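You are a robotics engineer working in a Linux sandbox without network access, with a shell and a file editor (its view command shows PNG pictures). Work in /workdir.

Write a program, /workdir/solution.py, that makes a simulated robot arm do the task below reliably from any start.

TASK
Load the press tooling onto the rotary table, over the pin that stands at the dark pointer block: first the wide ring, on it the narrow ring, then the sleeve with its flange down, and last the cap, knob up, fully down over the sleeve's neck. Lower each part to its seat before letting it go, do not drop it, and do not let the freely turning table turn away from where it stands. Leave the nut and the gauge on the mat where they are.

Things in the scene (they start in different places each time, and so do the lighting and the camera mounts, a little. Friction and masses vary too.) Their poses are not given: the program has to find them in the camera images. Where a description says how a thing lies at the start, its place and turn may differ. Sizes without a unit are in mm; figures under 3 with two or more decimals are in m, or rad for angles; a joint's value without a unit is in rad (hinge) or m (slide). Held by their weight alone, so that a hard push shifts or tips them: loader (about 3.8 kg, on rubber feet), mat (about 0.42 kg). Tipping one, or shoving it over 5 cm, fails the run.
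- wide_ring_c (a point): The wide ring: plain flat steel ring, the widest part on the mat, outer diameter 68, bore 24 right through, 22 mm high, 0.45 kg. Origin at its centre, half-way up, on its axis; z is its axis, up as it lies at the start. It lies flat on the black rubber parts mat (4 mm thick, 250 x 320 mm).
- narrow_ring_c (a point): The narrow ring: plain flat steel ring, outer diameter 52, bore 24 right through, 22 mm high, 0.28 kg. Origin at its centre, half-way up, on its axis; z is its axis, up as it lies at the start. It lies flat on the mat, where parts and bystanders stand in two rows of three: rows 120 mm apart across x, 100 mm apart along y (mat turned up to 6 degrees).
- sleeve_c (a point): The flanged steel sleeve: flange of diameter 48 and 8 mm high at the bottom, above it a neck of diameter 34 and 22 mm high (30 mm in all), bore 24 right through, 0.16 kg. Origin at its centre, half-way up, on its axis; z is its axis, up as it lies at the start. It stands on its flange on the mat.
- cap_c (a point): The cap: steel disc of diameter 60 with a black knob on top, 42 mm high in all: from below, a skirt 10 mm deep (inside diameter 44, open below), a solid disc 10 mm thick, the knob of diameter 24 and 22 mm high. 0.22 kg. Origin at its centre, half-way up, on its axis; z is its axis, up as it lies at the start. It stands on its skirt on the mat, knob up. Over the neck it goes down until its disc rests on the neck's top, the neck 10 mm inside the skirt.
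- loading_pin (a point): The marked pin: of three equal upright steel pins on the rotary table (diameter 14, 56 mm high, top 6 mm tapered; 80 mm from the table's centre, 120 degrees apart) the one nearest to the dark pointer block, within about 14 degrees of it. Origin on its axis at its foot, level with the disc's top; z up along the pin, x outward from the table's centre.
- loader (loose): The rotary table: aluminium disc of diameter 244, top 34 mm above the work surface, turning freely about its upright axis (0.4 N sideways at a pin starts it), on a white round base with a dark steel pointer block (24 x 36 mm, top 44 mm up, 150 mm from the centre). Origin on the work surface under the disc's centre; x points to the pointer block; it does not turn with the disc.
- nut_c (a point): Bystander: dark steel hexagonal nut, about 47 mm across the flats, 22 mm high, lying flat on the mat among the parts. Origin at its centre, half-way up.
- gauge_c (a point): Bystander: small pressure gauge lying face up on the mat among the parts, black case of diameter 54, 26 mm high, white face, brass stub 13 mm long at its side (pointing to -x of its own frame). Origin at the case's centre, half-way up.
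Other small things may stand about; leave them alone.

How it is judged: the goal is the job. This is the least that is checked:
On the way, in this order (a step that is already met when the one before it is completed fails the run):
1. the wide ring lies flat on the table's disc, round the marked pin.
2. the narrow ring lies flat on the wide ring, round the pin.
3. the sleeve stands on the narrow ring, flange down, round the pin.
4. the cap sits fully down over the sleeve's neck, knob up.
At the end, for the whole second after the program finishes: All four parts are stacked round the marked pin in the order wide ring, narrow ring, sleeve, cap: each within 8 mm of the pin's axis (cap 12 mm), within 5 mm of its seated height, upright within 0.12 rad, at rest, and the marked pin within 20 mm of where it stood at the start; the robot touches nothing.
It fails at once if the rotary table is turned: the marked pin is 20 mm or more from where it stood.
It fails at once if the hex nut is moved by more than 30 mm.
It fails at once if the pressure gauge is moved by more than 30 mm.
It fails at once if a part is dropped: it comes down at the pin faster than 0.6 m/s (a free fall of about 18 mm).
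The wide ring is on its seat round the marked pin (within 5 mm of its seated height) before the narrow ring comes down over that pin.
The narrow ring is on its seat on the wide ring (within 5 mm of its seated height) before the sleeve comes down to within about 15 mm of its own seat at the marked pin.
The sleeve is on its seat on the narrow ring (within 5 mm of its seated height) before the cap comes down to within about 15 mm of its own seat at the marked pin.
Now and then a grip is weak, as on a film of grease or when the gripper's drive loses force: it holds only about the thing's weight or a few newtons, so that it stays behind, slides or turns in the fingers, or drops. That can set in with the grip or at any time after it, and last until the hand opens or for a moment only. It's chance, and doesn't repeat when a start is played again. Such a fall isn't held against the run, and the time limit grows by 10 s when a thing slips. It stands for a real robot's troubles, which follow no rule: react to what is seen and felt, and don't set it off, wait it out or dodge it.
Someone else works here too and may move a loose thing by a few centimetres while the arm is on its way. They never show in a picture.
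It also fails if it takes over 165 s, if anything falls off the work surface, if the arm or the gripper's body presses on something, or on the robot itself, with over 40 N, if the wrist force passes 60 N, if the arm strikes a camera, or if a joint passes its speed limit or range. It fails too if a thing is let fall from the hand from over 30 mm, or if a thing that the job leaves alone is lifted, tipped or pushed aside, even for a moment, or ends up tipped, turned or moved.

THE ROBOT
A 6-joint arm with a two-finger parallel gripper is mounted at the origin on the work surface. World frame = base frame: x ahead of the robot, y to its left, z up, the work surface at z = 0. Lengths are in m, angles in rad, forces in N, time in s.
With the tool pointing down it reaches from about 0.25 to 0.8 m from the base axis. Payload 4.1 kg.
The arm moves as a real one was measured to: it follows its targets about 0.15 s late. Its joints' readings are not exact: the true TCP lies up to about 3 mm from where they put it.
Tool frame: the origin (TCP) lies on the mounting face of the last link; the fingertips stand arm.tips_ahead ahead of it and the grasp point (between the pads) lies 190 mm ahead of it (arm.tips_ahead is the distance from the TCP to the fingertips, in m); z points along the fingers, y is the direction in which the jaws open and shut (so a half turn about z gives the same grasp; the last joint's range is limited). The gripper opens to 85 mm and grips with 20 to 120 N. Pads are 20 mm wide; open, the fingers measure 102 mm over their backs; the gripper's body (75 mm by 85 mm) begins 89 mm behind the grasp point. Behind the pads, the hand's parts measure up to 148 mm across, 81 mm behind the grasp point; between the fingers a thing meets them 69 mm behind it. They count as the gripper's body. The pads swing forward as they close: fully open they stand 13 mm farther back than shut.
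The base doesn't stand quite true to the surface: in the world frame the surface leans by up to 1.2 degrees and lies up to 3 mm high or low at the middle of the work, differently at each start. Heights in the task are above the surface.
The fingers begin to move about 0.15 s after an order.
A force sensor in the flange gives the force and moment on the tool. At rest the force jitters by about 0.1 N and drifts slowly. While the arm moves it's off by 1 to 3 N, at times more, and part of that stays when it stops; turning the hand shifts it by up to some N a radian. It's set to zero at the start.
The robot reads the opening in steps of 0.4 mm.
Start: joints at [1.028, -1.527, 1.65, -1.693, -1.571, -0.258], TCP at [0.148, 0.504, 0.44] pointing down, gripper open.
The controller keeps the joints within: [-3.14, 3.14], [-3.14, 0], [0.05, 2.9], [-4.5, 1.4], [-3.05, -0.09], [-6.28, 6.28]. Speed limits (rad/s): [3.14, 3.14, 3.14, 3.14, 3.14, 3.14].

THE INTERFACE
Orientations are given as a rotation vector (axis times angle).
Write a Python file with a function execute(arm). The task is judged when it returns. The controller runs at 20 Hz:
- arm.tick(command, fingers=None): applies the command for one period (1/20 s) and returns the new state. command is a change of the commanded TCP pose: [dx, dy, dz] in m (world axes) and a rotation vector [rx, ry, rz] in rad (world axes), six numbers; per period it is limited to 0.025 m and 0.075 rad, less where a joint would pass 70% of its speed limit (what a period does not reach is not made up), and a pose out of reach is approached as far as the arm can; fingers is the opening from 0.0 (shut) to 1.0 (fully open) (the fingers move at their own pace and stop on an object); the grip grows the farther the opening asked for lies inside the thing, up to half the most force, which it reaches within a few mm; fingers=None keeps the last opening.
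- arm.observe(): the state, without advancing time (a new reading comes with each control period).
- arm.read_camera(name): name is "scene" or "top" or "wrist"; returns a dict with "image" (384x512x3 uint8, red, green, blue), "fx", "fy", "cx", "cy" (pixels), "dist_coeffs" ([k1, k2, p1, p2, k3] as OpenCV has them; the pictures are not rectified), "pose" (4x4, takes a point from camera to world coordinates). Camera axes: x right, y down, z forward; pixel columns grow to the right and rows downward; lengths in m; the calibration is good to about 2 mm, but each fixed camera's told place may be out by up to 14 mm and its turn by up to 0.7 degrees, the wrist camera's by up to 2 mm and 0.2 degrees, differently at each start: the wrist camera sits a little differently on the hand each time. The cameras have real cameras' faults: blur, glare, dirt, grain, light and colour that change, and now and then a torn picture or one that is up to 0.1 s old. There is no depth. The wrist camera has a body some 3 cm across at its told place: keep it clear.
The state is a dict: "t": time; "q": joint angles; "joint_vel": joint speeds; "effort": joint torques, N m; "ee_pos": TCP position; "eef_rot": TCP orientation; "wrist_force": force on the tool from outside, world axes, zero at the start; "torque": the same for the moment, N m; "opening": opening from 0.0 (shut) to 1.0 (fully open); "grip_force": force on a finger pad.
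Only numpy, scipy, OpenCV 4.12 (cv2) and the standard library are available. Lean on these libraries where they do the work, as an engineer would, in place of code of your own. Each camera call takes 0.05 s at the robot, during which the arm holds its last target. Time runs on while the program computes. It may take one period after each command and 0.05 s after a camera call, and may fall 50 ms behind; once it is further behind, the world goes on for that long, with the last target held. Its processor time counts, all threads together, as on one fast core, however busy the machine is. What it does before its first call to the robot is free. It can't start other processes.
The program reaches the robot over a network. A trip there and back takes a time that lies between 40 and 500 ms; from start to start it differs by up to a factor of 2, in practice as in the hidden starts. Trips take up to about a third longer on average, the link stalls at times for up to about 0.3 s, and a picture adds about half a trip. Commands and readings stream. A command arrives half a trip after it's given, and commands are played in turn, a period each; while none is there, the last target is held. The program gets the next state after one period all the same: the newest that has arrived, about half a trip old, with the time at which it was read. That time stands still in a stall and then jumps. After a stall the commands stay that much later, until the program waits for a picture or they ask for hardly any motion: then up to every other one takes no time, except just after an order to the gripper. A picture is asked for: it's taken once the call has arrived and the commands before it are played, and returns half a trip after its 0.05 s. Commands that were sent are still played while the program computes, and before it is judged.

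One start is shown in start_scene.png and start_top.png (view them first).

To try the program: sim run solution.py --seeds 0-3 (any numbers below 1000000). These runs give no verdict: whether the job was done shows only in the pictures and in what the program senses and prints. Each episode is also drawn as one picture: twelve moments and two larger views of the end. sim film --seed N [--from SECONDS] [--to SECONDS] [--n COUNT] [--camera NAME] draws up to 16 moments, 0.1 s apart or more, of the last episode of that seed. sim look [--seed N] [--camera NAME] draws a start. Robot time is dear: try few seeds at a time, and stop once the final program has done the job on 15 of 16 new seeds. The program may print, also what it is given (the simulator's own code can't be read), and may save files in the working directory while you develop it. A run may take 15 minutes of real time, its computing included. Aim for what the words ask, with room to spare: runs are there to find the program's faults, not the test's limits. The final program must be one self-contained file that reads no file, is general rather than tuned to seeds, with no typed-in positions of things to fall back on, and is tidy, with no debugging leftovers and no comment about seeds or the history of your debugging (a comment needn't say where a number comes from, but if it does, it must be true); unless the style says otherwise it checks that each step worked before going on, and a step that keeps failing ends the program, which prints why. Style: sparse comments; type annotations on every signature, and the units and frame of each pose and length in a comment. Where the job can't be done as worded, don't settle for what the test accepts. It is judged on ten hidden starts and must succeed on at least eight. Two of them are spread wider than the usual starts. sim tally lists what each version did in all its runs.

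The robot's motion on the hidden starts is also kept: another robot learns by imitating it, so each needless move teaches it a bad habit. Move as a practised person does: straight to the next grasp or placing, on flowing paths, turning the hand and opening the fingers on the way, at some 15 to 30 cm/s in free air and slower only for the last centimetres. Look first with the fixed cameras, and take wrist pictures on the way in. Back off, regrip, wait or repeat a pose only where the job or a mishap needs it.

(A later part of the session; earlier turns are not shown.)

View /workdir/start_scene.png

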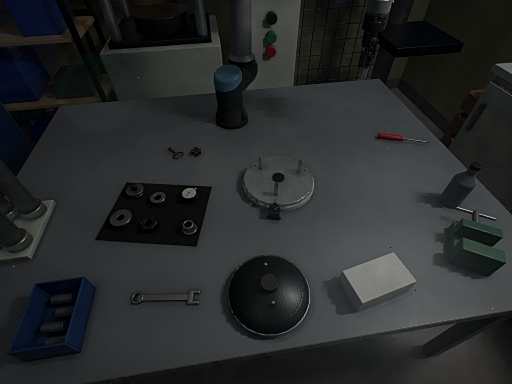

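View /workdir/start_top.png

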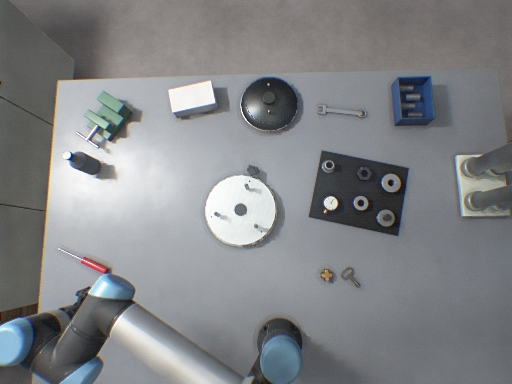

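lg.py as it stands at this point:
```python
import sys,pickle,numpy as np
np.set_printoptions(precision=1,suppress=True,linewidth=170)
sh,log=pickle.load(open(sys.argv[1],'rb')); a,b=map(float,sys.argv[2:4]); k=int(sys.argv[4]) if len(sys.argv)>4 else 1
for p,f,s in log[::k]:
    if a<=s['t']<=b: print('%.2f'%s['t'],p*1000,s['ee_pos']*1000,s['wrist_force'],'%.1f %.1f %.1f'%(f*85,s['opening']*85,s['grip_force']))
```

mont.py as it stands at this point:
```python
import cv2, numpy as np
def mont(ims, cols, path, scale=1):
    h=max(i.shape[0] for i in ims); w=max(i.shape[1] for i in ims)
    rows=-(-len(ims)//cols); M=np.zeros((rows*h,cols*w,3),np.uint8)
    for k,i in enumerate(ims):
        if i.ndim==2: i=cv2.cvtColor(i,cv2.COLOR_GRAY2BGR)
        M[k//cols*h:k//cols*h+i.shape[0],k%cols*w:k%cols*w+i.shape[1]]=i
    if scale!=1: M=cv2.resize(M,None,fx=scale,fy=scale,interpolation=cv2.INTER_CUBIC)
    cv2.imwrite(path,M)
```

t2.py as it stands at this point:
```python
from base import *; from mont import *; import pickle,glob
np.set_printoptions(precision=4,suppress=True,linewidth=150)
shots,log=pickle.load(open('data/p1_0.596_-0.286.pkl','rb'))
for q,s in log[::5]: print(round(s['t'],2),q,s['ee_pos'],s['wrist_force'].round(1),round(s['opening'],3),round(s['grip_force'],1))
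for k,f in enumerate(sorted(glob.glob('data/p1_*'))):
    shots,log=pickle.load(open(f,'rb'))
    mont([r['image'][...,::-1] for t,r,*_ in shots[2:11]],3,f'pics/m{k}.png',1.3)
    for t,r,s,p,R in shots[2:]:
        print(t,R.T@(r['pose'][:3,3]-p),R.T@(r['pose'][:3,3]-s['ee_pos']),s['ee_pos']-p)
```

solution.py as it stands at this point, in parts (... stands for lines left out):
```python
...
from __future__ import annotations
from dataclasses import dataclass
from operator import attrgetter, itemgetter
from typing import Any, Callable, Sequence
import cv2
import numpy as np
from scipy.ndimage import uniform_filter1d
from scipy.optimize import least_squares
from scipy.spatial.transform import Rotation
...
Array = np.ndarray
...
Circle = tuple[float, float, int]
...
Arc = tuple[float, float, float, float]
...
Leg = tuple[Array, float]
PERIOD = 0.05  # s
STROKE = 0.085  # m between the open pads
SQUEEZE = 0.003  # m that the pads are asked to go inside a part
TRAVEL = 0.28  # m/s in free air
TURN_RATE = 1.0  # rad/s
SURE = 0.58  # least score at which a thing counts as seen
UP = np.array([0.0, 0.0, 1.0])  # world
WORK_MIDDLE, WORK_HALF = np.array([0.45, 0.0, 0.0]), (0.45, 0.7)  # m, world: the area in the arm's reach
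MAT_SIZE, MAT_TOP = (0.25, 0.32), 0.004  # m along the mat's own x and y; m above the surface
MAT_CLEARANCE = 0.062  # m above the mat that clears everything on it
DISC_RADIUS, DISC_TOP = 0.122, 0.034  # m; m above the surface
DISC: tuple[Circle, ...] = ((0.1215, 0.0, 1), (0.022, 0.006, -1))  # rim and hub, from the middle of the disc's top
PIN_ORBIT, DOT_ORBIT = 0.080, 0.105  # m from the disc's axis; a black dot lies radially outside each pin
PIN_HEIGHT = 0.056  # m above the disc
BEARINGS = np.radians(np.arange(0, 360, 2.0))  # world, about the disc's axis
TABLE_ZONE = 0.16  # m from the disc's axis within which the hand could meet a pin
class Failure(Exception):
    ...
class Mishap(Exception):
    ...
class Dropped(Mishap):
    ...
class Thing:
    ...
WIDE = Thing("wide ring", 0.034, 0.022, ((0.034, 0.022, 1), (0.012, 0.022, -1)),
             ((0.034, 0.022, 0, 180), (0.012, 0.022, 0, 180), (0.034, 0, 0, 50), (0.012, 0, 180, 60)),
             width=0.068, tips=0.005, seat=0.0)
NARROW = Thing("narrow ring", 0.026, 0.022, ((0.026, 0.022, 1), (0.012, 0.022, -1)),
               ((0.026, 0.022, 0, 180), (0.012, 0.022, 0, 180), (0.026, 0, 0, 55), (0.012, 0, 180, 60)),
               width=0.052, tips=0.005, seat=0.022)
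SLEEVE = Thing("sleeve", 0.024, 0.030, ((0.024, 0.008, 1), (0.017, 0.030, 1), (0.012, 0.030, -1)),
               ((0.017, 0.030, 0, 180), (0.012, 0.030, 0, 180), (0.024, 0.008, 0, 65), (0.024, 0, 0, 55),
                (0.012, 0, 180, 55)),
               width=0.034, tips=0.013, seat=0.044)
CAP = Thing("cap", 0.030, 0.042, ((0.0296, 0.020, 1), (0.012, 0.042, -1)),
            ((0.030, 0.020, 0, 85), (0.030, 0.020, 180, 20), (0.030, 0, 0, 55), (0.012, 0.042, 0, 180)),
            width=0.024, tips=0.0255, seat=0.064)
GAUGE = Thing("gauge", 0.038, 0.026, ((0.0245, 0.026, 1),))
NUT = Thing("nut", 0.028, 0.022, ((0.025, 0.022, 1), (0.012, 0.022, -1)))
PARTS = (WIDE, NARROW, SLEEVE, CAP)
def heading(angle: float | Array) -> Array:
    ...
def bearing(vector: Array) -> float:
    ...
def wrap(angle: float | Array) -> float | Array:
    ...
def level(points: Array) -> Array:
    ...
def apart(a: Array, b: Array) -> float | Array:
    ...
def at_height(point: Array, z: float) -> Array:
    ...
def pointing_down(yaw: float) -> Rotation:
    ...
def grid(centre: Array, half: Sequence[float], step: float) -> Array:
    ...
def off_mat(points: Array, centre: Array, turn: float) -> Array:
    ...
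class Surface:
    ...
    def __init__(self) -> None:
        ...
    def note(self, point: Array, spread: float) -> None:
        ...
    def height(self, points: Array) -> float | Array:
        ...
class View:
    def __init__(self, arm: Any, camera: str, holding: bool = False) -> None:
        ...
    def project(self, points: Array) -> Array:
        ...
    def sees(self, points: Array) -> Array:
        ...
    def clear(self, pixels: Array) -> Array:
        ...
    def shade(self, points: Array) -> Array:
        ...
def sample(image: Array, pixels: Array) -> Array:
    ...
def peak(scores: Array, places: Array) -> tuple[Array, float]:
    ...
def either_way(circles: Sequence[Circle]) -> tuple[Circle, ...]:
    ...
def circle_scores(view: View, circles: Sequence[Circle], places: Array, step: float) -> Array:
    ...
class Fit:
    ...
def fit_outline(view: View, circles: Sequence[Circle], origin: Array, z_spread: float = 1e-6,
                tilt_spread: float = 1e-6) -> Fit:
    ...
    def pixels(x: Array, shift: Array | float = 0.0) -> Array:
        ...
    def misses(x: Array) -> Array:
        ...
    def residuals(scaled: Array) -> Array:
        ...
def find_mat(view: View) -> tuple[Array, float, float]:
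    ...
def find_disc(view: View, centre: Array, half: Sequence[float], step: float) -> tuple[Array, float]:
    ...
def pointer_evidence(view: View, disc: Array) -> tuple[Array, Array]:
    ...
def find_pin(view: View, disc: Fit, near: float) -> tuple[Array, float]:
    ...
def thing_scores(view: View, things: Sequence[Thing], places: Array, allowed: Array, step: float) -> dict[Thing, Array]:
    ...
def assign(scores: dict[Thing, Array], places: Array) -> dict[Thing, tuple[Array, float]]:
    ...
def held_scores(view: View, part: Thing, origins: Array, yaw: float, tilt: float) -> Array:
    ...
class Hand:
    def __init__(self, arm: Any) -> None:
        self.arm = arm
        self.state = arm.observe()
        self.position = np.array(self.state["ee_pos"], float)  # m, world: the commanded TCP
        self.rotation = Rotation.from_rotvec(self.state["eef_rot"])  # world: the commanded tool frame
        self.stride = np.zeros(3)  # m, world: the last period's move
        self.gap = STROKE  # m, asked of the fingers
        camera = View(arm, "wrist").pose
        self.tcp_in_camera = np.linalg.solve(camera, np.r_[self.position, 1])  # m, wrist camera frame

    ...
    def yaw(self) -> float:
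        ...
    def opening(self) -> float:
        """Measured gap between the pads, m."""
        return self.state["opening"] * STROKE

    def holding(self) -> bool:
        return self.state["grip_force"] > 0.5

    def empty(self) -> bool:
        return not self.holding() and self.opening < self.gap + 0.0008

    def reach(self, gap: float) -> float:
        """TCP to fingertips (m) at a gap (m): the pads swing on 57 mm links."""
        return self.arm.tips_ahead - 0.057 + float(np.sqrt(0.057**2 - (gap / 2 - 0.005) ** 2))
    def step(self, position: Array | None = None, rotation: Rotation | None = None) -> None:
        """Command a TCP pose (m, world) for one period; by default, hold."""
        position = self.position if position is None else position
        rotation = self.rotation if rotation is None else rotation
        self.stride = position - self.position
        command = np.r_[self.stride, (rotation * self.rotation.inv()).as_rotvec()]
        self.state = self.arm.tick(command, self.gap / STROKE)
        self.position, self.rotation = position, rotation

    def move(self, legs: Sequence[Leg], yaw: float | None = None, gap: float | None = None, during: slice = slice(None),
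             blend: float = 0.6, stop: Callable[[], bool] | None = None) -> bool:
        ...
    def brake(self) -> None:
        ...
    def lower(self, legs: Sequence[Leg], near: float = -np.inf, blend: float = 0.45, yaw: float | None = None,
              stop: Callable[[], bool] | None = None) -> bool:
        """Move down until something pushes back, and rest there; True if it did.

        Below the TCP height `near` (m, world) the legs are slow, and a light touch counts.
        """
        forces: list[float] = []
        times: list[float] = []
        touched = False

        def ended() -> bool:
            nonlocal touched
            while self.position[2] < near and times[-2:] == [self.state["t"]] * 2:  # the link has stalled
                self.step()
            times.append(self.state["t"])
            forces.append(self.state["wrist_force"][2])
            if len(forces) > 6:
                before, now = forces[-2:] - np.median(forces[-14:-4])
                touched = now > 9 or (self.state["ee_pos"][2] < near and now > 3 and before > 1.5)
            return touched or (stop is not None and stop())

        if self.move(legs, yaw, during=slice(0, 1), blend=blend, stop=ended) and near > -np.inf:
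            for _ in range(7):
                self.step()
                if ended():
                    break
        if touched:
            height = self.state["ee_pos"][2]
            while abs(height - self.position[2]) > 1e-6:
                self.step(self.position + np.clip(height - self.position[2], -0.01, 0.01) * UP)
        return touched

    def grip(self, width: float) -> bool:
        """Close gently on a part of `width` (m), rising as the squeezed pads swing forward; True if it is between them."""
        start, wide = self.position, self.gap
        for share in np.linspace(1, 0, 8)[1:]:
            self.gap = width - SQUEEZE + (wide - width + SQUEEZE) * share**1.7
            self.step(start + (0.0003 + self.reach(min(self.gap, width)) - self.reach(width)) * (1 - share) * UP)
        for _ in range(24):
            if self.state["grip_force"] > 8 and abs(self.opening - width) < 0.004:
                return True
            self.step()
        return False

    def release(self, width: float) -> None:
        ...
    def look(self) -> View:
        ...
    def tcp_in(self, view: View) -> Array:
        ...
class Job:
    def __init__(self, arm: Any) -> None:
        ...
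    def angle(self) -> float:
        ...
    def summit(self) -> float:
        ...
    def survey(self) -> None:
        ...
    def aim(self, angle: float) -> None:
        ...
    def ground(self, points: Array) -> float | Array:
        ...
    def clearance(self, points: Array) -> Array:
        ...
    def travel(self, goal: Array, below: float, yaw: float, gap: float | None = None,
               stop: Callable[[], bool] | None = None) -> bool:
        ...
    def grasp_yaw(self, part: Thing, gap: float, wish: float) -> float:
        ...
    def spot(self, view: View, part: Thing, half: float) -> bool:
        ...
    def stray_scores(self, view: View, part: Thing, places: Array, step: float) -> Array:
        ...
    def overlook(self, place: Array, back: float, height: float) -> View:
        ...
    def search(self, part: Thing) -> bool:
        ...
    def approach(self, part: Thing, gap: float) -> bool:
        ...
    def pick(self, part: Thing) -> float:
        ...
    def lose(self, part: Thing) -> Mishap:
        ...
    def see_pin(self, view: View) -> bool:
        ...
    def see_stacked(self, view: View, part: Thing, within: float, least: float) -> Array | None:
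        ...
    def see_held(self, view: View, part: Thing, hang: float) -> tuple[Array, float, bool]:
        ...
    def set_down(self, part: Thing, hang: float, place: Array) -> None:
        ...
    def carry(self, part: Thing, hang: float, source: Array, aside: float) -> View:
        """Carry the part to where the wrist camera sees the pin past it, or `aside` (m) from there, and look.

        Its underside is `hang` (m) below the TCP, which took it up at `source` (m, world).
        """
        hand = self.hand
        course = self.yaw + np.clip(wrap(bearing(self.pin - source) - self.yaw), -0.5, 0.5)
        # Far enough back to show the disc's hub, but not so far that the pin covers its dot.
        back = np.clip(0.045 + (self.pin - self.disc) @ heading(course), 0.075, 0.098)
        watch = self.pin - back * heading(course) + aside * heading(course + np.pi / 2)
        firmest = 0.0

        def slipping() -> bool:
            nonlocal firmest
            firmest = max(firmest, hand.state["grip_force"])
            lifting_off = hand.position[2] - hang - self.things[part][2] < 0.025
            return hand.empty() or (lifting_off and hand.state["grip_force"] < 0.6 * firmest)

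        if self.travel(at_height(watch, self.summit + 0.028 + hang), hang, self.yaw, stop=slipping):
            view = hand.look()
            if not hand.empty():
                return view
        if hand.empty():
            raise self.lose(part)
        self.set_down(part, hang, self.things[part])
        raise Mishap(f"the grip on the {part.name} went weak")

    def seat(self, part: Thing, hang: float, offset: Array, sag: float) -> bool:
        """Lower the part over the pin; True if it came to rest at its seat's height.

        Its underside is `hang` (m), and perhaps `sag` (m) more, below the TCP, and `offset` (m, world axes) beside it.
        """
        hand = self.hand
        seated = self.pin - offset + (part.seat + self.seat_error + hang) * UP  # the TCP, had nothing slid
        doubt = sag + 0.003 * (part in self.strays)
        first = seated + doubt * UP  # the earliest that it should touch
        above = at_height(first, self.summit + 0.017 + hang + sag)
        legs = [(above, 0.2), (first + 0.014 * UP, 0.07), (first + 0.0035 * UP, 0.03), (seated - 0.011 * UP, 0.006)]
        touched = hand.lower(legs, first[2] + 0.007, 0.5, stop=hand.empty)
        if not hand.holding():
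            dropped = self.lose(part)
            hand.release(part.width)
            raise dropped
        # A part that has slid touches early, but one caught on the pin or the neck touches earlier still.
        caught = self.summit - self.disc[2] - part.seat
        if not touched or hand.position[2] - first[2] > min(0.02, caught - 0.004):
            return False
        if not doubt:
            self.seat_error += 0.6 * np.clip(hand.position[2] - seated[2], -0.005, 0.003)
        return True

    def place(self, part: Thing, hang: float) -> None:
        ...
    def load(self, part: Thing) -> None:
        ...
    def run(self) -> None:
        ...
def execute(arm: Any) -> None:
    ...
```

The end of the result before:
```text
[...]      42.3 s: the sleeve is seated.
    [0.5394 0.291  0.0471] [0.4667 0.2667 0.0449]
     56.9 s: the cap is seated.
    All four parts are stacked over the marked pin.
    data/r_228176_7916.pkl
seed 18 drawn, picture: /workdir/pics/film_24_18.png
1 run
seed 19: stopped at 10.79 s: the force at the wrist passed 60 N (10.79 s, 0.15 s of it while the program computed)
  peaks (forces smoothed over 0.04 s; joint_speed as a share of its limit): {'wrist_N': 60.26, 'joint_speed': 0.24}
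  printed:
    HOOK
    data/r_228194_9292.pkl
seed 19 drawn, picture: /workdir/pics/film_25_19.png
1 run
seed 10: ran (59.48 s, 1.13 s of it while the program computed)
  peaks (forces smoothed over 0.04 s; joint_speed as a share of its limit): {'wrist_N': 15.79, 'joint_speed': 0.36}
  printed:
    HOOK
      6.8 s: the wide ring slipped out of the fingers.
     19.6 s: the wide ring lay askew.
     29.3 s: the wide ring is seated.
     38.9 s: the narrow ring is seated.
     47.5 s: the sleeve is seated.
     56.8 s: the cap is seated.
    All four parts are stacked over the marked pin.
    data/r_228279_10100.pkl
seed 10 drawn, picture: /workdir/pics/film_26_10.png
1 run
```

```bash
cd /workdir; python lg.py data/r_228194_9292.pkl 9.6 11; sim film --seed 10 --from 6 --to 22 --n 12 --camera wrist
```

```text
9.64 [607.4 250.2 304.1] [600.7 215.2 318.7] [ 1.7  0.4 -5.2] 65.0 65.8 43.1
9.69 [607.5 250.3 300.6] [602.4 223.9 317.6] [ 1.2  1.3 -4.5] 65.0 65.8 43.1
9.74 [607.5 250.3 297.1] [603.9 231.6 316.2] [ 0.9  0.4 -3.6] 65.0 65.8 43.1
9.78 [607.5 250.3 293.6] [604.7 236.  315.1] [ 0.6  0.2 -2.8] 65.0 65.8 43.1
9.84 [607.5 250.3 290.1] [606.  242.7 312.2] [ 0.5  0.9 -3.3] 65.0 65.8 43.1
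9.89 [607.5 250.3 286.6] [606.5 245.9 309.7] [ 0.8  1.  -4. ] 65.0 65.8 43.1
9.93 [607.5 250.3 283.1] [606.9 247.7 307.2] [ 1.1  0.8 -4.6] 65.0 65.8 43.1
9.99 [607.5 250.3 279.6] [607.1 249.1 303.4] [ 0.2 -0.  -5.5] 65.0 65.8 43.1
10.03 [607.5 250.3 276.1] [607.2 249.6 300.6] [-0.2  0.4 -5.3] 70.0 65.8 43.1
10.09 [607.5 250.3 272.6] [607.3 250.  296.7] [ 0.1 -0.1 -3.8] 70.0 65.8 43.1
10.12 [607.5 250.3 269.1] [607.4 250.1 294.4] [-0.5 -0.8 -3.8] 70.0 65.8 43.1
10.19 [607.5 250.3 265.8] [607.4 250.2 289.7] [-0.2 -0.4 -4.1] 70.0 65.8 43.1
10.22 [607.5 250.3 262.7] [607.4 250.2 287.4] [-0.6 -0.8 -4.2] 70.0 65.8 43.1
10.29 [607.5 250.3 260. ] [607.4 250.3 282.8] [ 0.1 -0.8 -4.8] 70.0 65.8 43.1
10.34 [607.5 250.3 257.7] [607.4 250.3 279.3] [ 0.5 -0.5 -3.8] 70.0 65.8 43.1
10.38 [607.5 250.3 255.8] [607.4 250.3 276.9] [ 0.2 -0.6 -3.4] 70.0 68.1 9.8
10.44 [607.5 250.3 254.1] [607.5 250.3 272.6] [ 1.3 -0.7  0.5] 70.0 70.1 0.0
10.49 [607.5 250.3 252.5] [607.5 250.3 269.4] [-0.6 -0.9 -0.2] 70.0 70.1 0.0
10.53 [607.5 250.3 251.1] [607.5 250.3 266.7] [ 0.4  0.3 -0.4] 70.0 70.1 0.0
10.59 [607.5 250.3 249.9] [607.5 250.3 263.2] [-0.1  0.1 -0.5] 70.0 70.1 0.0
10.64 [607.5 250.3 248.9] [607.5 250.3 260.8] [-6.5 -2.8 28.9] 70.0 70.1 15.1
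10.69 [607.5 250.3 258.9] [607.8 250.3 260.4] [-5.4 -6.  42.2] 70.0 70.1 21.1
picture: /workdir/pics/part_0_10.png
```

View /workdir/pics/part_0_10.png

```bash
cd /workdir; python - <<'E'
s=open('solution.py').read()
def rep(a,b,n=1):
    global s
    assert s.count(a)==1,a
    s=s.replace(a,b)
def between(a,b,new):
    global s
    i=s.index(a); j=s.index(b,i); s=s[:i]+new+s[j:]
rep("Close gently on a part of `width` (m), rising as the squeezed pads swing forward; True if it is between them.","Close gently on a part of `width` (m), rising as the pads swing forward; True if it is firmly held.")
rep('''        self.gap = STROKE  # m, asked of the fingers
''','''        self.gap = STROKE  # m, asked of the fingers
        self.firmest = 0.0  # N, the most the present grip has had
''')
rep('''    def empty(self)''','''    def weak(self) -> bool:
        return self.state["grip_force"] < 0.6 * self.firmest

    def empty(self)''')
rep('''        self.position, self.rotation = position, rotation
''','''        self.position, self.rotation = position, rotation
        self.firmest = max(self.firmest, self.state["grip_force"])
''')
rep('''        start, wide = self.position, self.gap
''','''        start, wide, self.firmest = self.position, self.gap, 0.0
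''')
between('''        firmest = 0.0

        def slipping''','''        if self.travel(at_height(watch''','''
        def slipping() -> bool:
            lifting_off = hand.position[2] - hang - self.things[part][2] < 0.025
            return hand.empty() or (lifting_off and hand.weak())

''')
between('''        if self.move(legs, yaw, during=slice(0, 1)''','''        return touched

    def grip''','''        stopped = not self.move(legs, yaw, during=slice(0, 1), blend=blend, stop=ended)
        for _ in range(7 if near > -np.inf else 0):  # the arm and its readings lag
            if not stopped:
                self.step()
                stopped = ended()
        if stopped:
            height = self.state["ee_pos"][2]
            while height - self.position[2] > 1e-6:
                self.step(self.position + min(height - self.position[2], 0.015) * UP)
            self.step()
''')
rep('"""Move down until something pushes back, and rest there; True if it did.','"""Move down until something pushes back or `stop` says so, and rest there; True if something pushed.')
between('''        legs = [(above, 0.2), (first + 0.014''','''        if not hand.holding():
            dropped''','''        creep = (seated - 0.011 * UP, 0.006)
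        fallen = seated[2] + part.height - part.tips  # where the fingertips would meet it, had it fallen to its seat

        def unsafe() -> bool:
            return hand.empty() or (hand.weak() and hand.position[2] < fallen + 0.008)

        legs = [(above, 0.2), (first + 0.014 * UP, 0.07), (first + 0.0035 * UP, 0.03), creep]
        touched = hand.lower(legs, first[2] + 0.007, 0.5, stop=unsafe)
        if not touched and hand.holding() and hand.weak():
            resume = at_height(seated, min(hand.position[2], fallen + 0.006))
            touched = hand.lower([(resume, 0.04), creep], resume[2], stop=hand.empty)
''')
open('solution.py','w').write(s)
E
python - <<'E'
s=open('/workdir/hb.txt').read()
s=s[:s.index('def _hook')]+'''def _hook(s,c,f):
    if _D['z'] and s.p[2]<_D['z']+.02: _D['z']=None; _D['left']=7; print('HOOK')
    if _D['left']>0: _D['left']-=1; f=max(f,min(f+(1.7 if _D['left']>4 else 5)/85,1))
    return c,f
'''
open('/workdir/hb.txt','w').write(s)
E
cat solution.py hb.txt wrap.txt > dev_b.py; sim run dev_b.py --seeds 19
```

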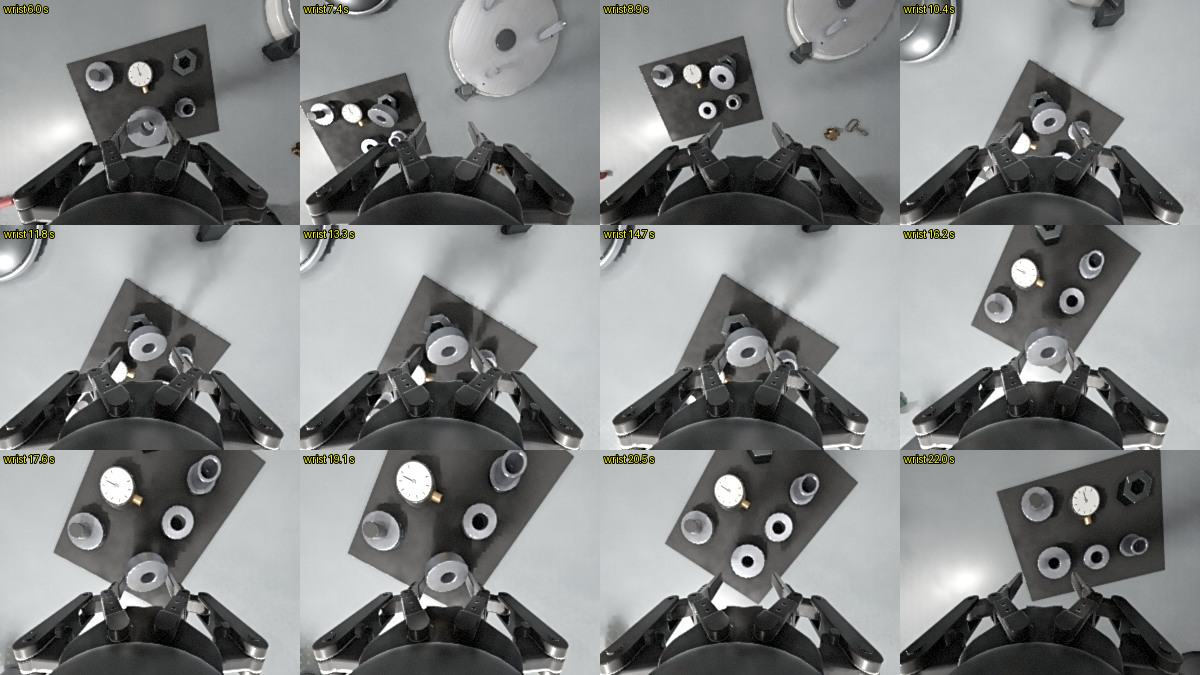

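```text
seed 19: ran (64.06 s, 1.28 s of it while the program computed)
  peaks (forces smoothed over 0.04 s; joint_speed as a share of its limit): {'wrist_N': 17.45, 'joint_speed': 0.3}
  printed:
    HOOK
     11.2 s: the wide ring slipped out of the fingers.
    [('wide ring', 0.59), ('narrow ring', 0.34), ('sleeve', 0.2), ('cap', 0.06)]
     13.2 s: the wide ring is seated.
    HOOK
     21.6 s: the narrow ring slipped out of the fingers.
    [('wide ring', 0.4), ('narrow ring', 0.69), ('sleeve', 0.36), ('cap', 0.07)]
     23.4 s: the narrow ring is seated.
    HOOK
     32.6 s: the sleeve slipped out of the fingers.
     43.6 s: the sleeve is seated.
    HOOK
     51.2 s: the cap slipped out of the fingers.
     61.2 s: the cap is seated.
    All four parts are stacked over the marked pin.
    data/r_228540_11837.pkl
seed 19 drawn, picture: /workdir/pics/film_27_19.png
1 run
```

View /workdir/pics/film_27_19.png

```bash
cd /workdir; awk 'length>120' solution.py; grep -n "DBG\|lambda" solution.py; sim run solution.py --seeds 1000-1007 | grep -v "is seated"
```

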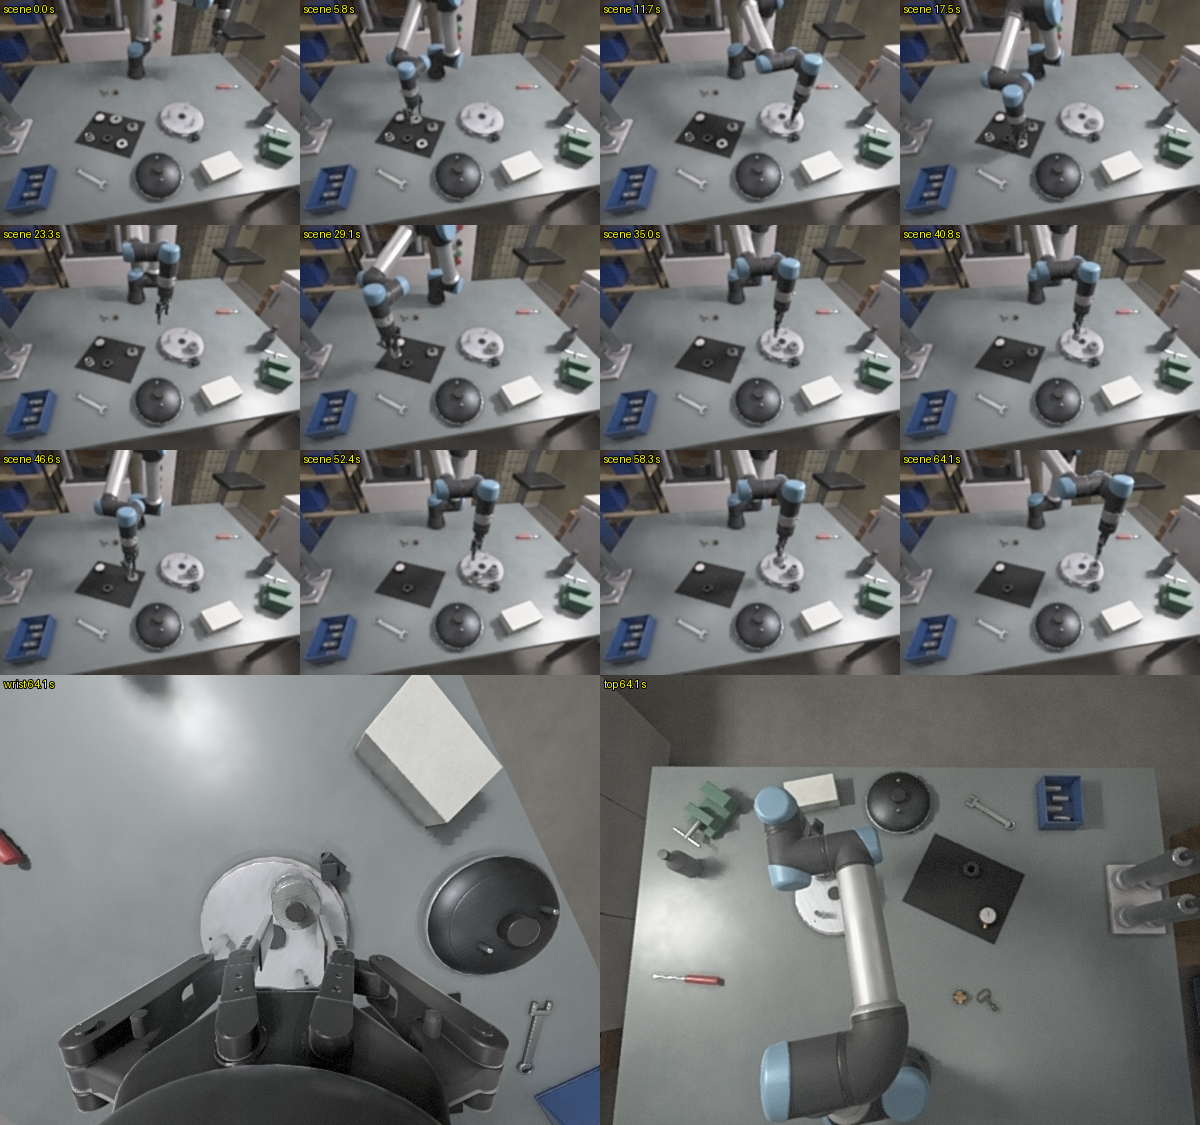

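```text
seed 1000: ran (53.33 s, 0.69 s of it while the program computed)
  peaks (forces smoothed over 0.04 s; joint_speed as a share of its limit): {'wrist_N': 20.58, 'joint_speed': 0.25}
  printed:
     42.0 s: the grip on the cap went weak.
    All four parts are stacked over the marked pin.
seed 1001: ran (43.95 s, 0.4 s of it while the program computed)
  peaks (forces smoothed over 0.04 s; joint_speed as a share of its limit): {'wrist_N': 19.47, 'joint_speed': 0.48}
  printed:
    All four parts are stacked over the marked pin.
seed 1002: ran (39.94 s, 0.35 s of it while the program computed)
  peaks (forces smoothed over 0.04 s; joint_speed as a share of its limit): {'wrist_N': 26.1, 'joint_speed': 0.25}
  printed:
    All four parts are stacked over the marked pin.
seed 1003: ran (43.5 s, 0.34 s of it while the program computed)
  peaks (forces smoothed over 0.04 s; joint_speed as a share of its limit): {'wrist_N': 27.44, 'joint_speed': 0.41}
  printed:
    All four parts are stacked over the marked pin.
seed 1004: ran (45.82 s, 0.22 s of it while the program computed)
  peaks (forces smoothed over 0.04 s; joint_speed as a share of its limit): {'wrist_N': 15.5, 'joint_speed': 0.18}
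  printed:
    All four parts are stacked over the marked pin.
seed 1005: ran (54.32 s, 0.36 s of it while the program computed)
  peaks (forces smoothed over 0.04 s; joint_speed as a share of its limit): {'wrist_N': 13.92, 'joint_speed': 0.23}
  printed:
     30.3 s: the grip on the sleeve went weak.
     43.8 s: the grip on the cap went weak.
    All four parts are stacked over the marked pin.
seed 1006: ran (43.02 s, 0.54 s of it while the program computed)
  peaks (forces smoothed over 0.04 s; joint_speed as a share of its limit): {'wrist_N': 16.69, 'joint_speed': 0.28}
  printed:
    All four parts are stacked over the marked pin.
seed 1007: ran (42.61 s, 0.26 s of it while the program computed)
  peaks (forces smoothed over 0.04 s; joint_speed as a share of its limit): {'wrist_N': 27.41, 'joint_speed': 0.28}
  printed:
    All four parts are stacked over the marked pin.
seed 1000 drawn, picture: /workdir/pics/film_35_1000.png
seed 1001 drawn, picture: /workdir/pics/film_35_1001.png
seed 1002 drawn, picture: /workdir/pics/film_35_1002.png
seed 1003 drawn, picture: /workdir/pics/film_35_1003.png
seed 1004 drawn, picture: /workdir/pics/film_35_1004.png
seed 1005 drawn, picture: /workdir/pics/film_35_1005.png
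seed 1006 drawn, picture: /workdir/pics/film_35_1006.png
seed 1007 drawn, picture: /workdir/pics/film_35_1007.png
8 run
```

```bash
cd /workdir; sim run solution.py --seeds 1008-1015 | grep -v "is seated\|drawn"; python - <<'E'
import glob; from mont import *
for k in range(2):
    ims=[]
    for s in range(1000+8*k,1008+8*k):
        im=cv2.imread(glob.glob(f'pics/film_*_{s}.png')[0])
        a=cv2.resize(im[740:980,170:430],None,fx=1.5,fy=1.5,interpolation=cv2.INTER_CUBIC)
        b=np.vstack([im[70:190,50:250],im[520:640,950:1150]]); b=cv2.resize(b,None,fx=1.5,fy=1.5,interpolation=cv2.INTER_CUBIC)
        x=np.hstack([a,b]); cv2.putText(x,str(s),(4,16),0,.6,(0,255,255),2); ims.append(x)
    mont(ims,3,f'pics/m{k}.png')
E
sim tally | tail -8
```

View /workdir/pics/m0.png

View /workdir/pics/m1.png

```text
seed 1008: ran (42.86 s, 0.26 s of it while the program computed)
  peaks (forces smoothed over 0.04 s; joint_speed as a share of its limit): {'wrist_N': 27.68, 'joint_speed': 0.27}
  printed:
    All four parts are stacked over the marked pin.
seed 1009: ran (43.88 s, 0.29 s of it while the program computed)
  peaks (forces smoothed over 0.04 s; joint_speed as a share of its limit): {'wrist_N': 13.28, 'joint_speed': 0.29}
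  printed:
    All four parts are stacked over the marked pin.
seed 1010: ran (43.83 s, 0.36 s of it while the program computed)
  peaks (forces smoothed over 0.04 s; joint_speed as a share of its limit): {'wrist_N': 35.58, 'joint_speed': 0.26}
  printed:
    The cap did not meet its seat where expected; looking again.
    All four parts are stacked over the marked pin.
seed 1011: ran (54.52 s, 0.33 s of it while the program computed)
  peaks (forces smoothed over 0.04 s; joint_speed as a share of its limit): {'wrist_N': 18.72, 'joint_speed': 0.28}
  printed:
    All four parts are stacked over the marked pin.
seed 1012: ran (48.28 s, 0.38 s of it while the program computed)
  peaks (forces smoothed over 0.04 s; joint_speed as a share of its limit): {'wrist_N': 16.71, 'joint_speed': 0.45}
  printed:
    All four parts are stacked over the marked pin.
seed 1013: ran (46.93 s, 0.38 s of it while the program computed)
  peaks (forces smoothed over 0.04 s; joint_speed as a share of its limit): {'wrist_N': 14.44, 'joint_speed': 0.18}
  printed:
    All four parts are stacked over the marked pin.
seed 1014: ran (47.43 s, 0.26 s of it while the program computed)
  peaks (forces smoothed over 0.04 s; joint_speed as a share of its limit): {'wrist_N': 16.41, 'joint_speed': 0.3}
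  printed:
     26.8 s: the sleeve stayed behind.
    All four parts are stacked over the marked pin.
seed 1015: ran (46.42 s, 0.77 s of it while the program computed)
  peaks (forces smoothed over 0.04 s; joint_speed as a share of its limit): {'wrist_N': 9.53, 'joint_speed': 0.23}
  printed:
    All four parts are stacked over the marked pin.
8 run
version 5, dev.py: 3 runs, on seeds 7-9; peak wrist force 22 N, highest fall 79 mm, largest shift of a thing to be left alone 0 mm
version 6, dev.py: 3 runs, on seeds 8,10-11; peak wrist force 34 N, highest fall 71 mm, largest shift of a thing to be left alone 0 mm
version 7, dev.py: 6 runs, on seeds 12-17; peak wrist force 32 N, highest fall 0 mm, largest shift of a thing to be left alone 0 mm
version 8, dev_a.py: 1 runs, on seeds 18; peak wrist force 19 N, highest fall 0 mm, largest shift of a thing to be left alone 0 mm
version 9, dev_b.py: 1 runs, on seeds 19; peak wrist force 60 N, highest fall 17 mm, largest shift of a thing to be left alone 0 mm
version 10, dev_c.py: 1 runs, on seeds 10; peak wrist force 16 N, highest fall 41 mm, largest shift of a thing to be left alone 0 mm
version 11, dev_b.py: 1 runs, on seeds 19; peak wrist force 17 N, highest fall 76 mm, largest shift of a thing to be left alone 0 mm
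version 12, solution.py as it stands: 16 runs, on seeds 1000-1015; peak wrist force 36 N, highest fall 0 mm, largest shift of a thing to be left alone 0 mm
```

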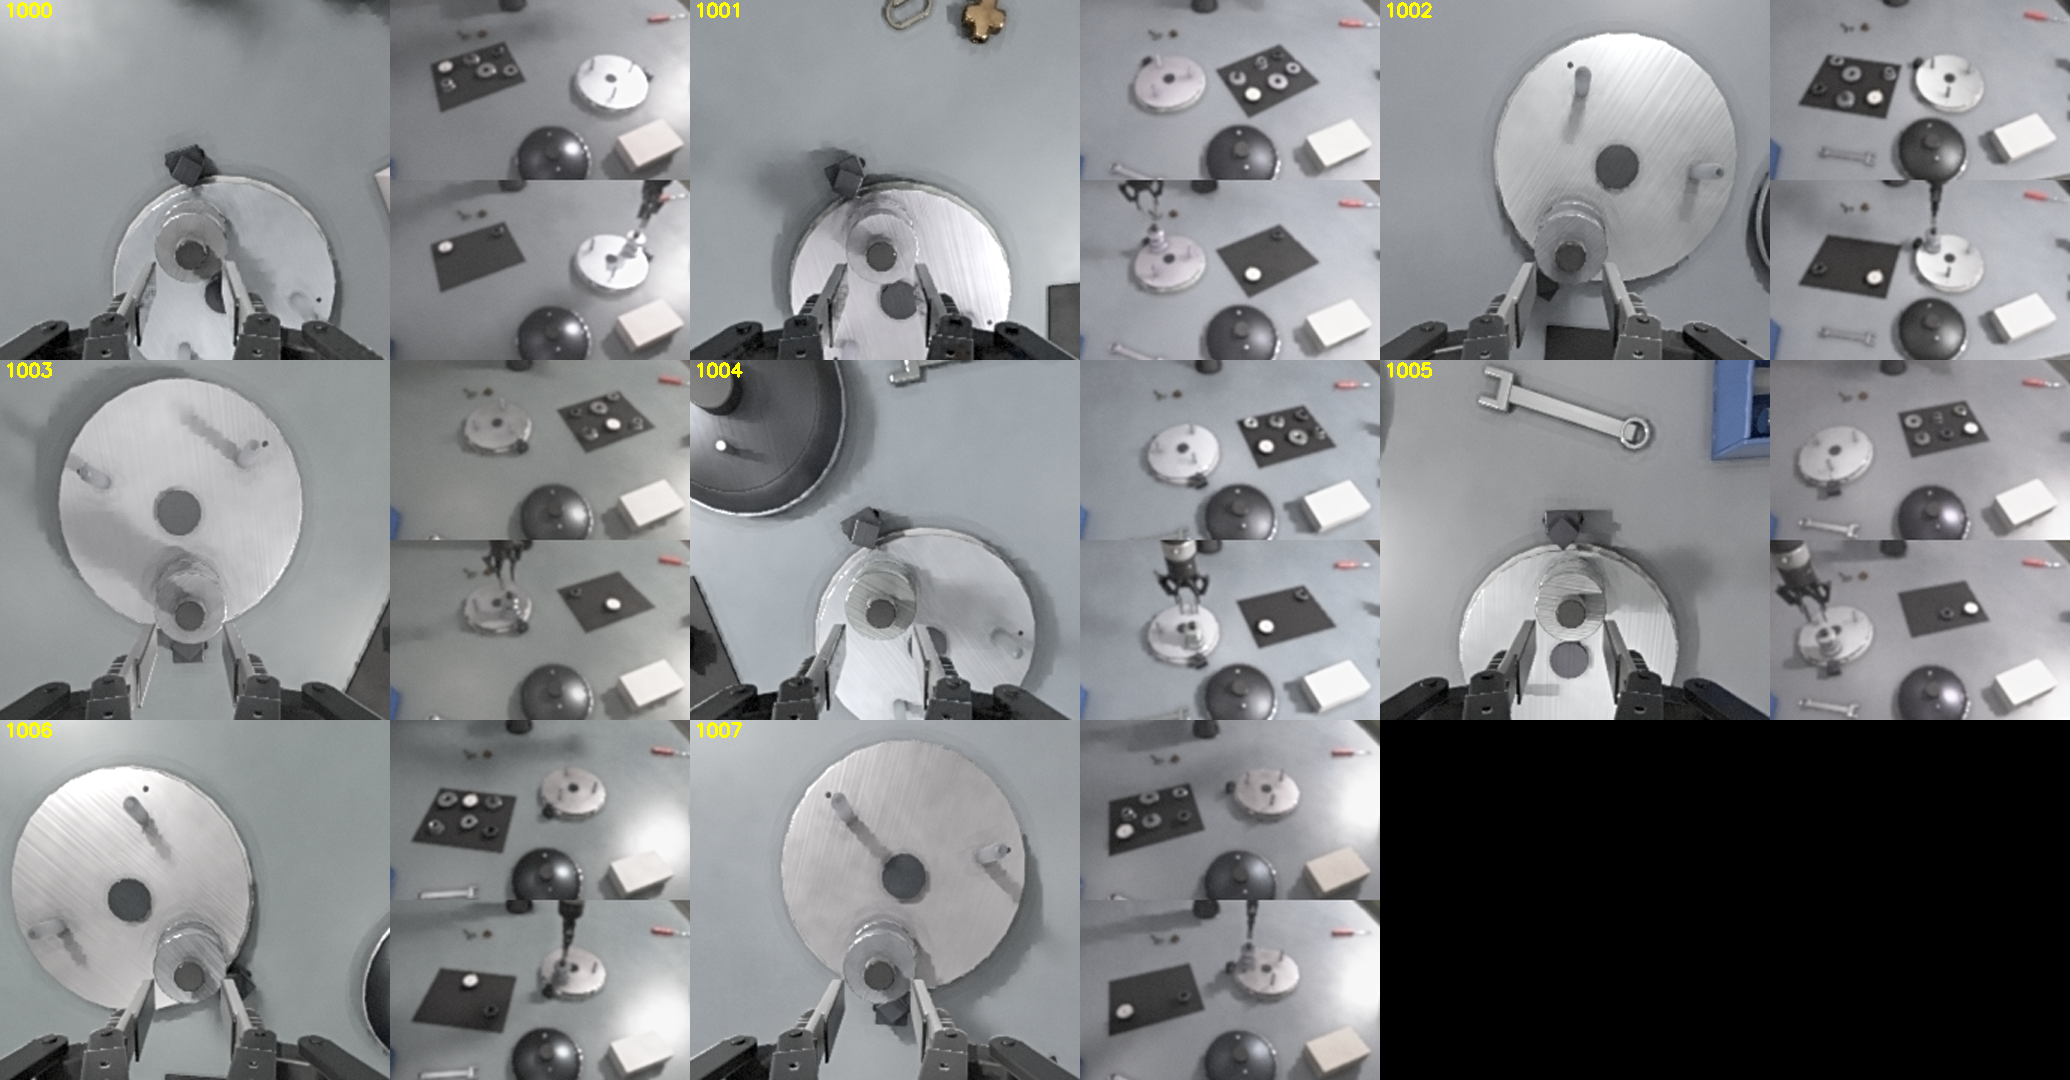

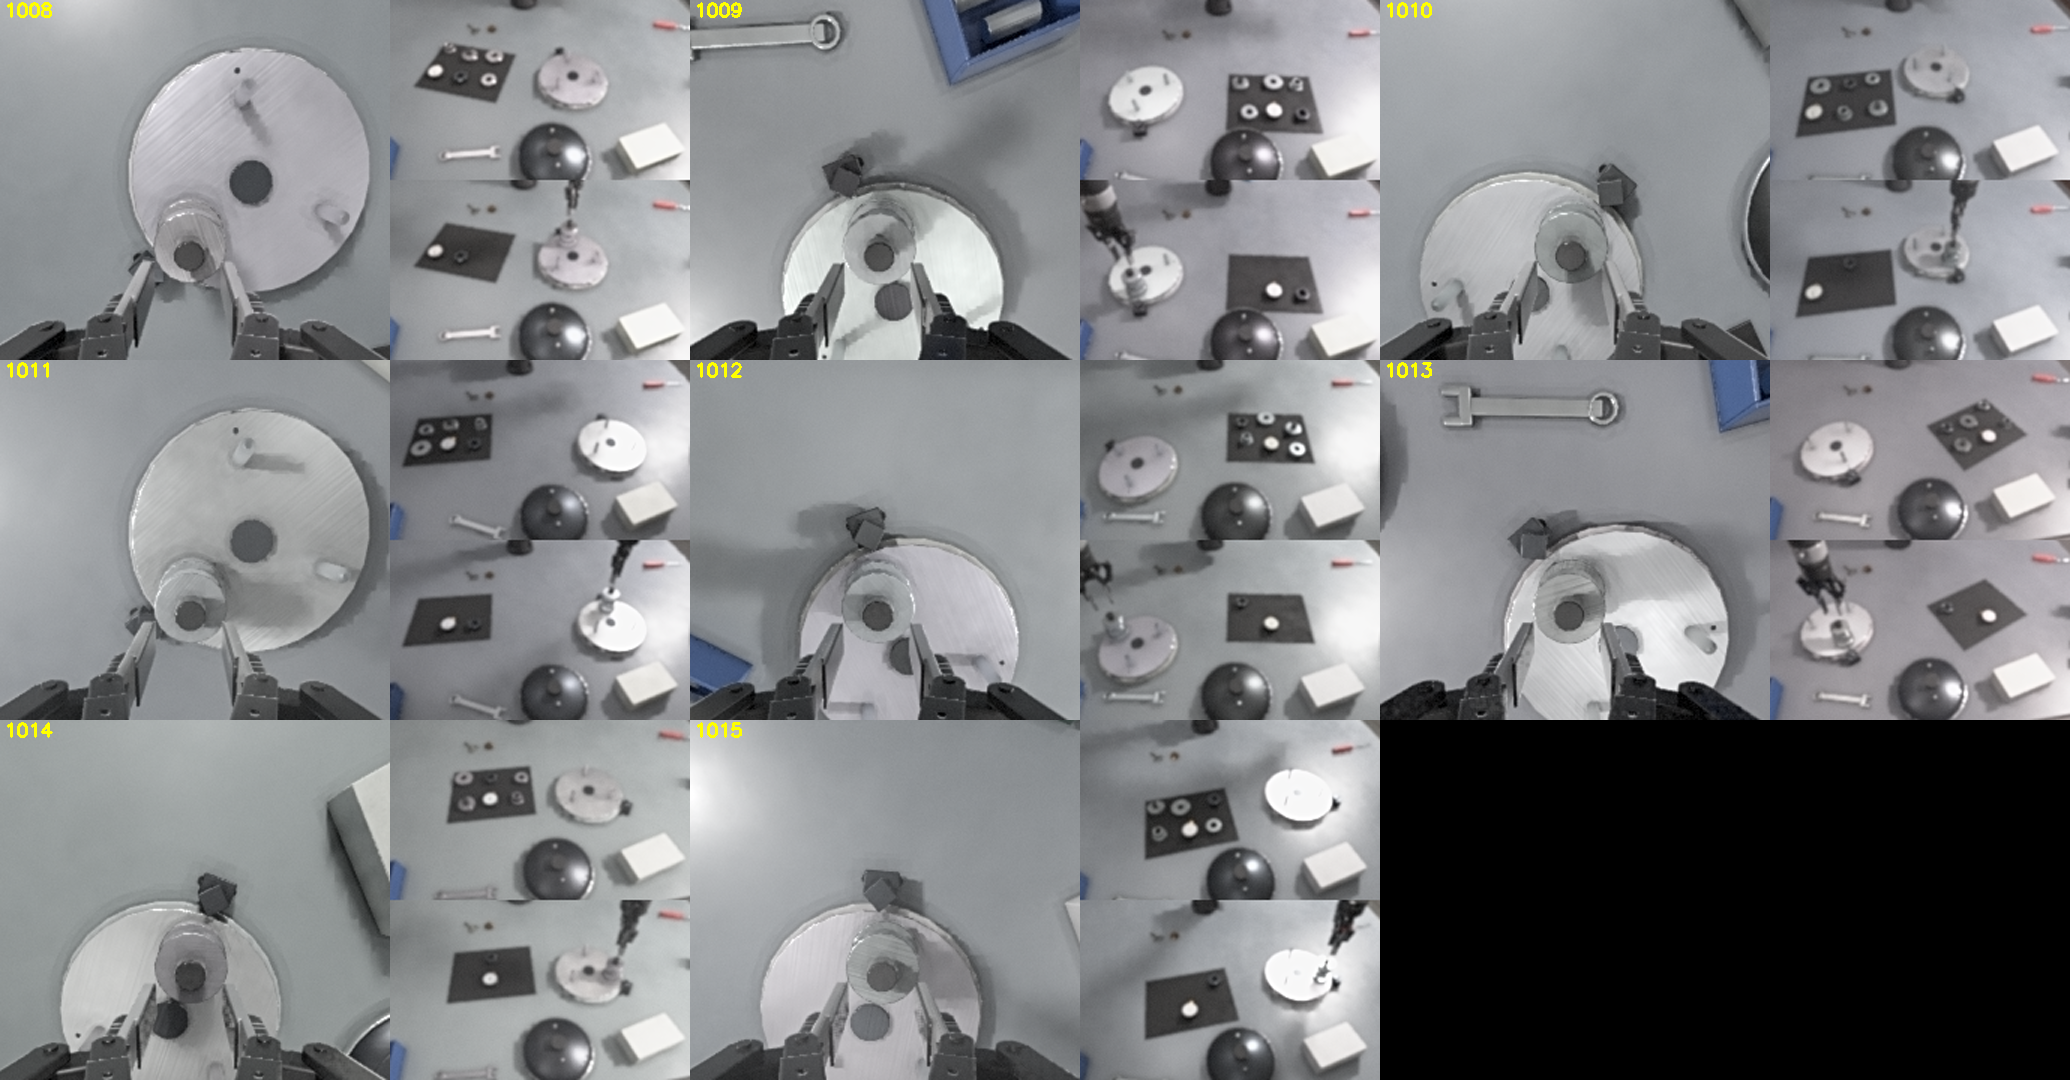

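```bash
cd /workdir; sim film --seed 1010 --from 35.5 --to 43 --n 16 --camera wrist; sim tally
```

```text
picture: /workdir/pics/part_1_1010.png
version 1, probe0.py: 2 runs, on seeds 0-1; peak wrist force 0 N, highest fall 0 mm, largest shift of a thing to be left alone 0 mm
version 2, probe1.py: 3 runs, on seeds 0,5-6; peak wrist force 23 N, highest fall 0 mm, largest shift of a thing to be left alone 0 mm
version 3, dev.py: 2 runs, on seeds 0-1; peak wrist force 37 N, highest fall 0 mm, largest shift of a thing to be left alone 0 mm
version 4, dev.py: 4 runs, on seeds 2-5; peak wrist force 27 N, highest fall 0 mm, largest shift of a thing to be left alone 0 mm
version 5, dev.py: 3 runs, on seeds 7-9; peak wrist force 22 N, highest fall 79 mm, largest shift of a thing to be left alone 0 mm
version 6, dev.py: 3 runs, on seeds 8,10-11; peak wrist force 34 N, highest fall 71 mm, largest shift of a thing to be left alone 0 mm
version 7, dev.py: 6 runs, on seeds 12-17; peak wrist force 32 N, highest fall 0 mm, largest shift of a thing to be left alone 0 mm
version 8, dev_a.py: 1 runs, on seeds 18; peak wrist force 19 N, highest fall 0 mm, largest shift of a thing to be left alone 0 mm
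version 9, dev_b.py: 1 runs, on seeds 19; peak wrist force 60 N, highest fall 17 mm, largest shift of a thing to be left alone 0 mm
version 10, dev_c.py: 1 runs, on seeds 10; peak wrist force 16 N, highest fall 41 mm, largest shift of a thing to be left alone 0 mm
version 11, dev_b.py: 1 runs, on seeds 19; peak wrist force 17 N, highest fall 76 mm, largest shift of a thing to be left alone 0 mm
version 12, solution.py as it stands: 16 runs, on seeds 1000-1015; peak wrist force 36 N, highest fall 0 mm, largest shift of a thing to be left alone 0 mm
```

View /workdir/pics/part_1_1010.png

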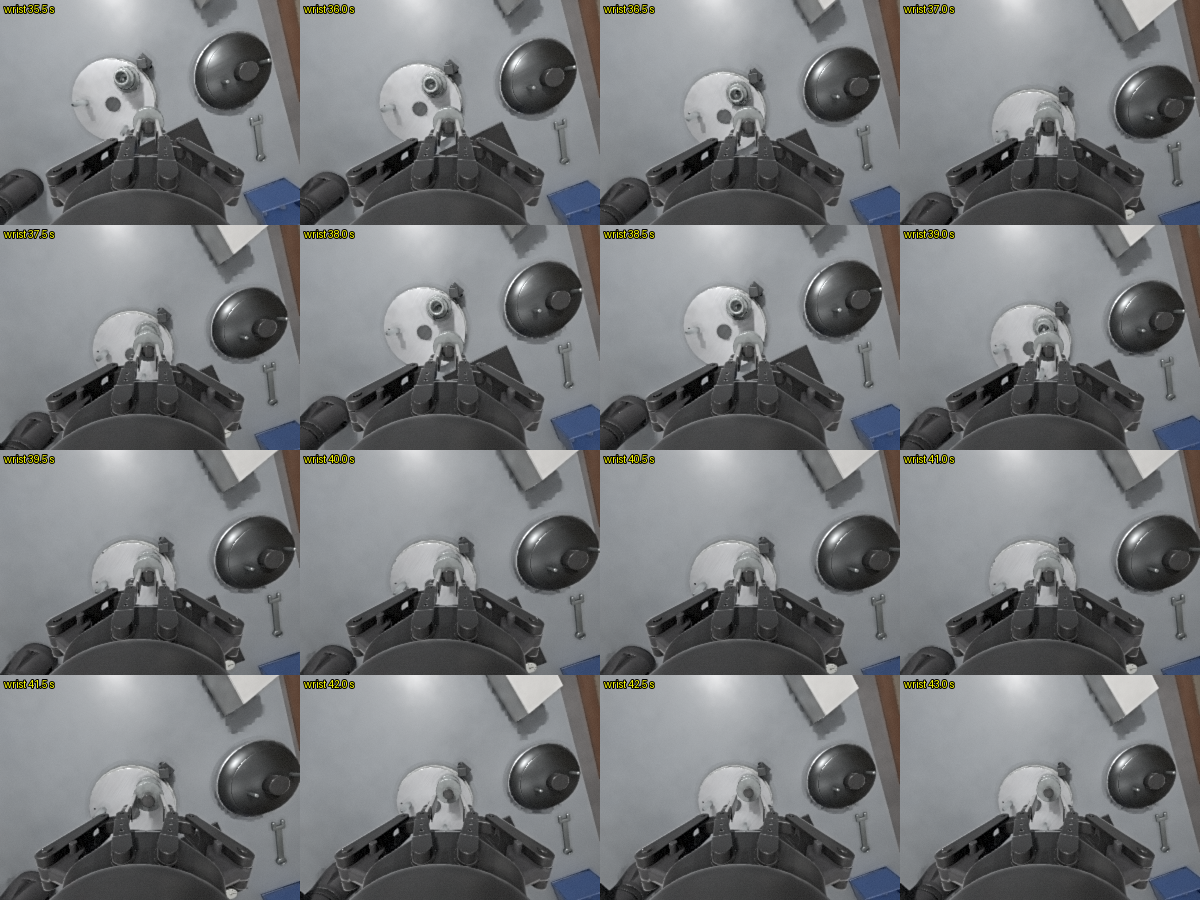

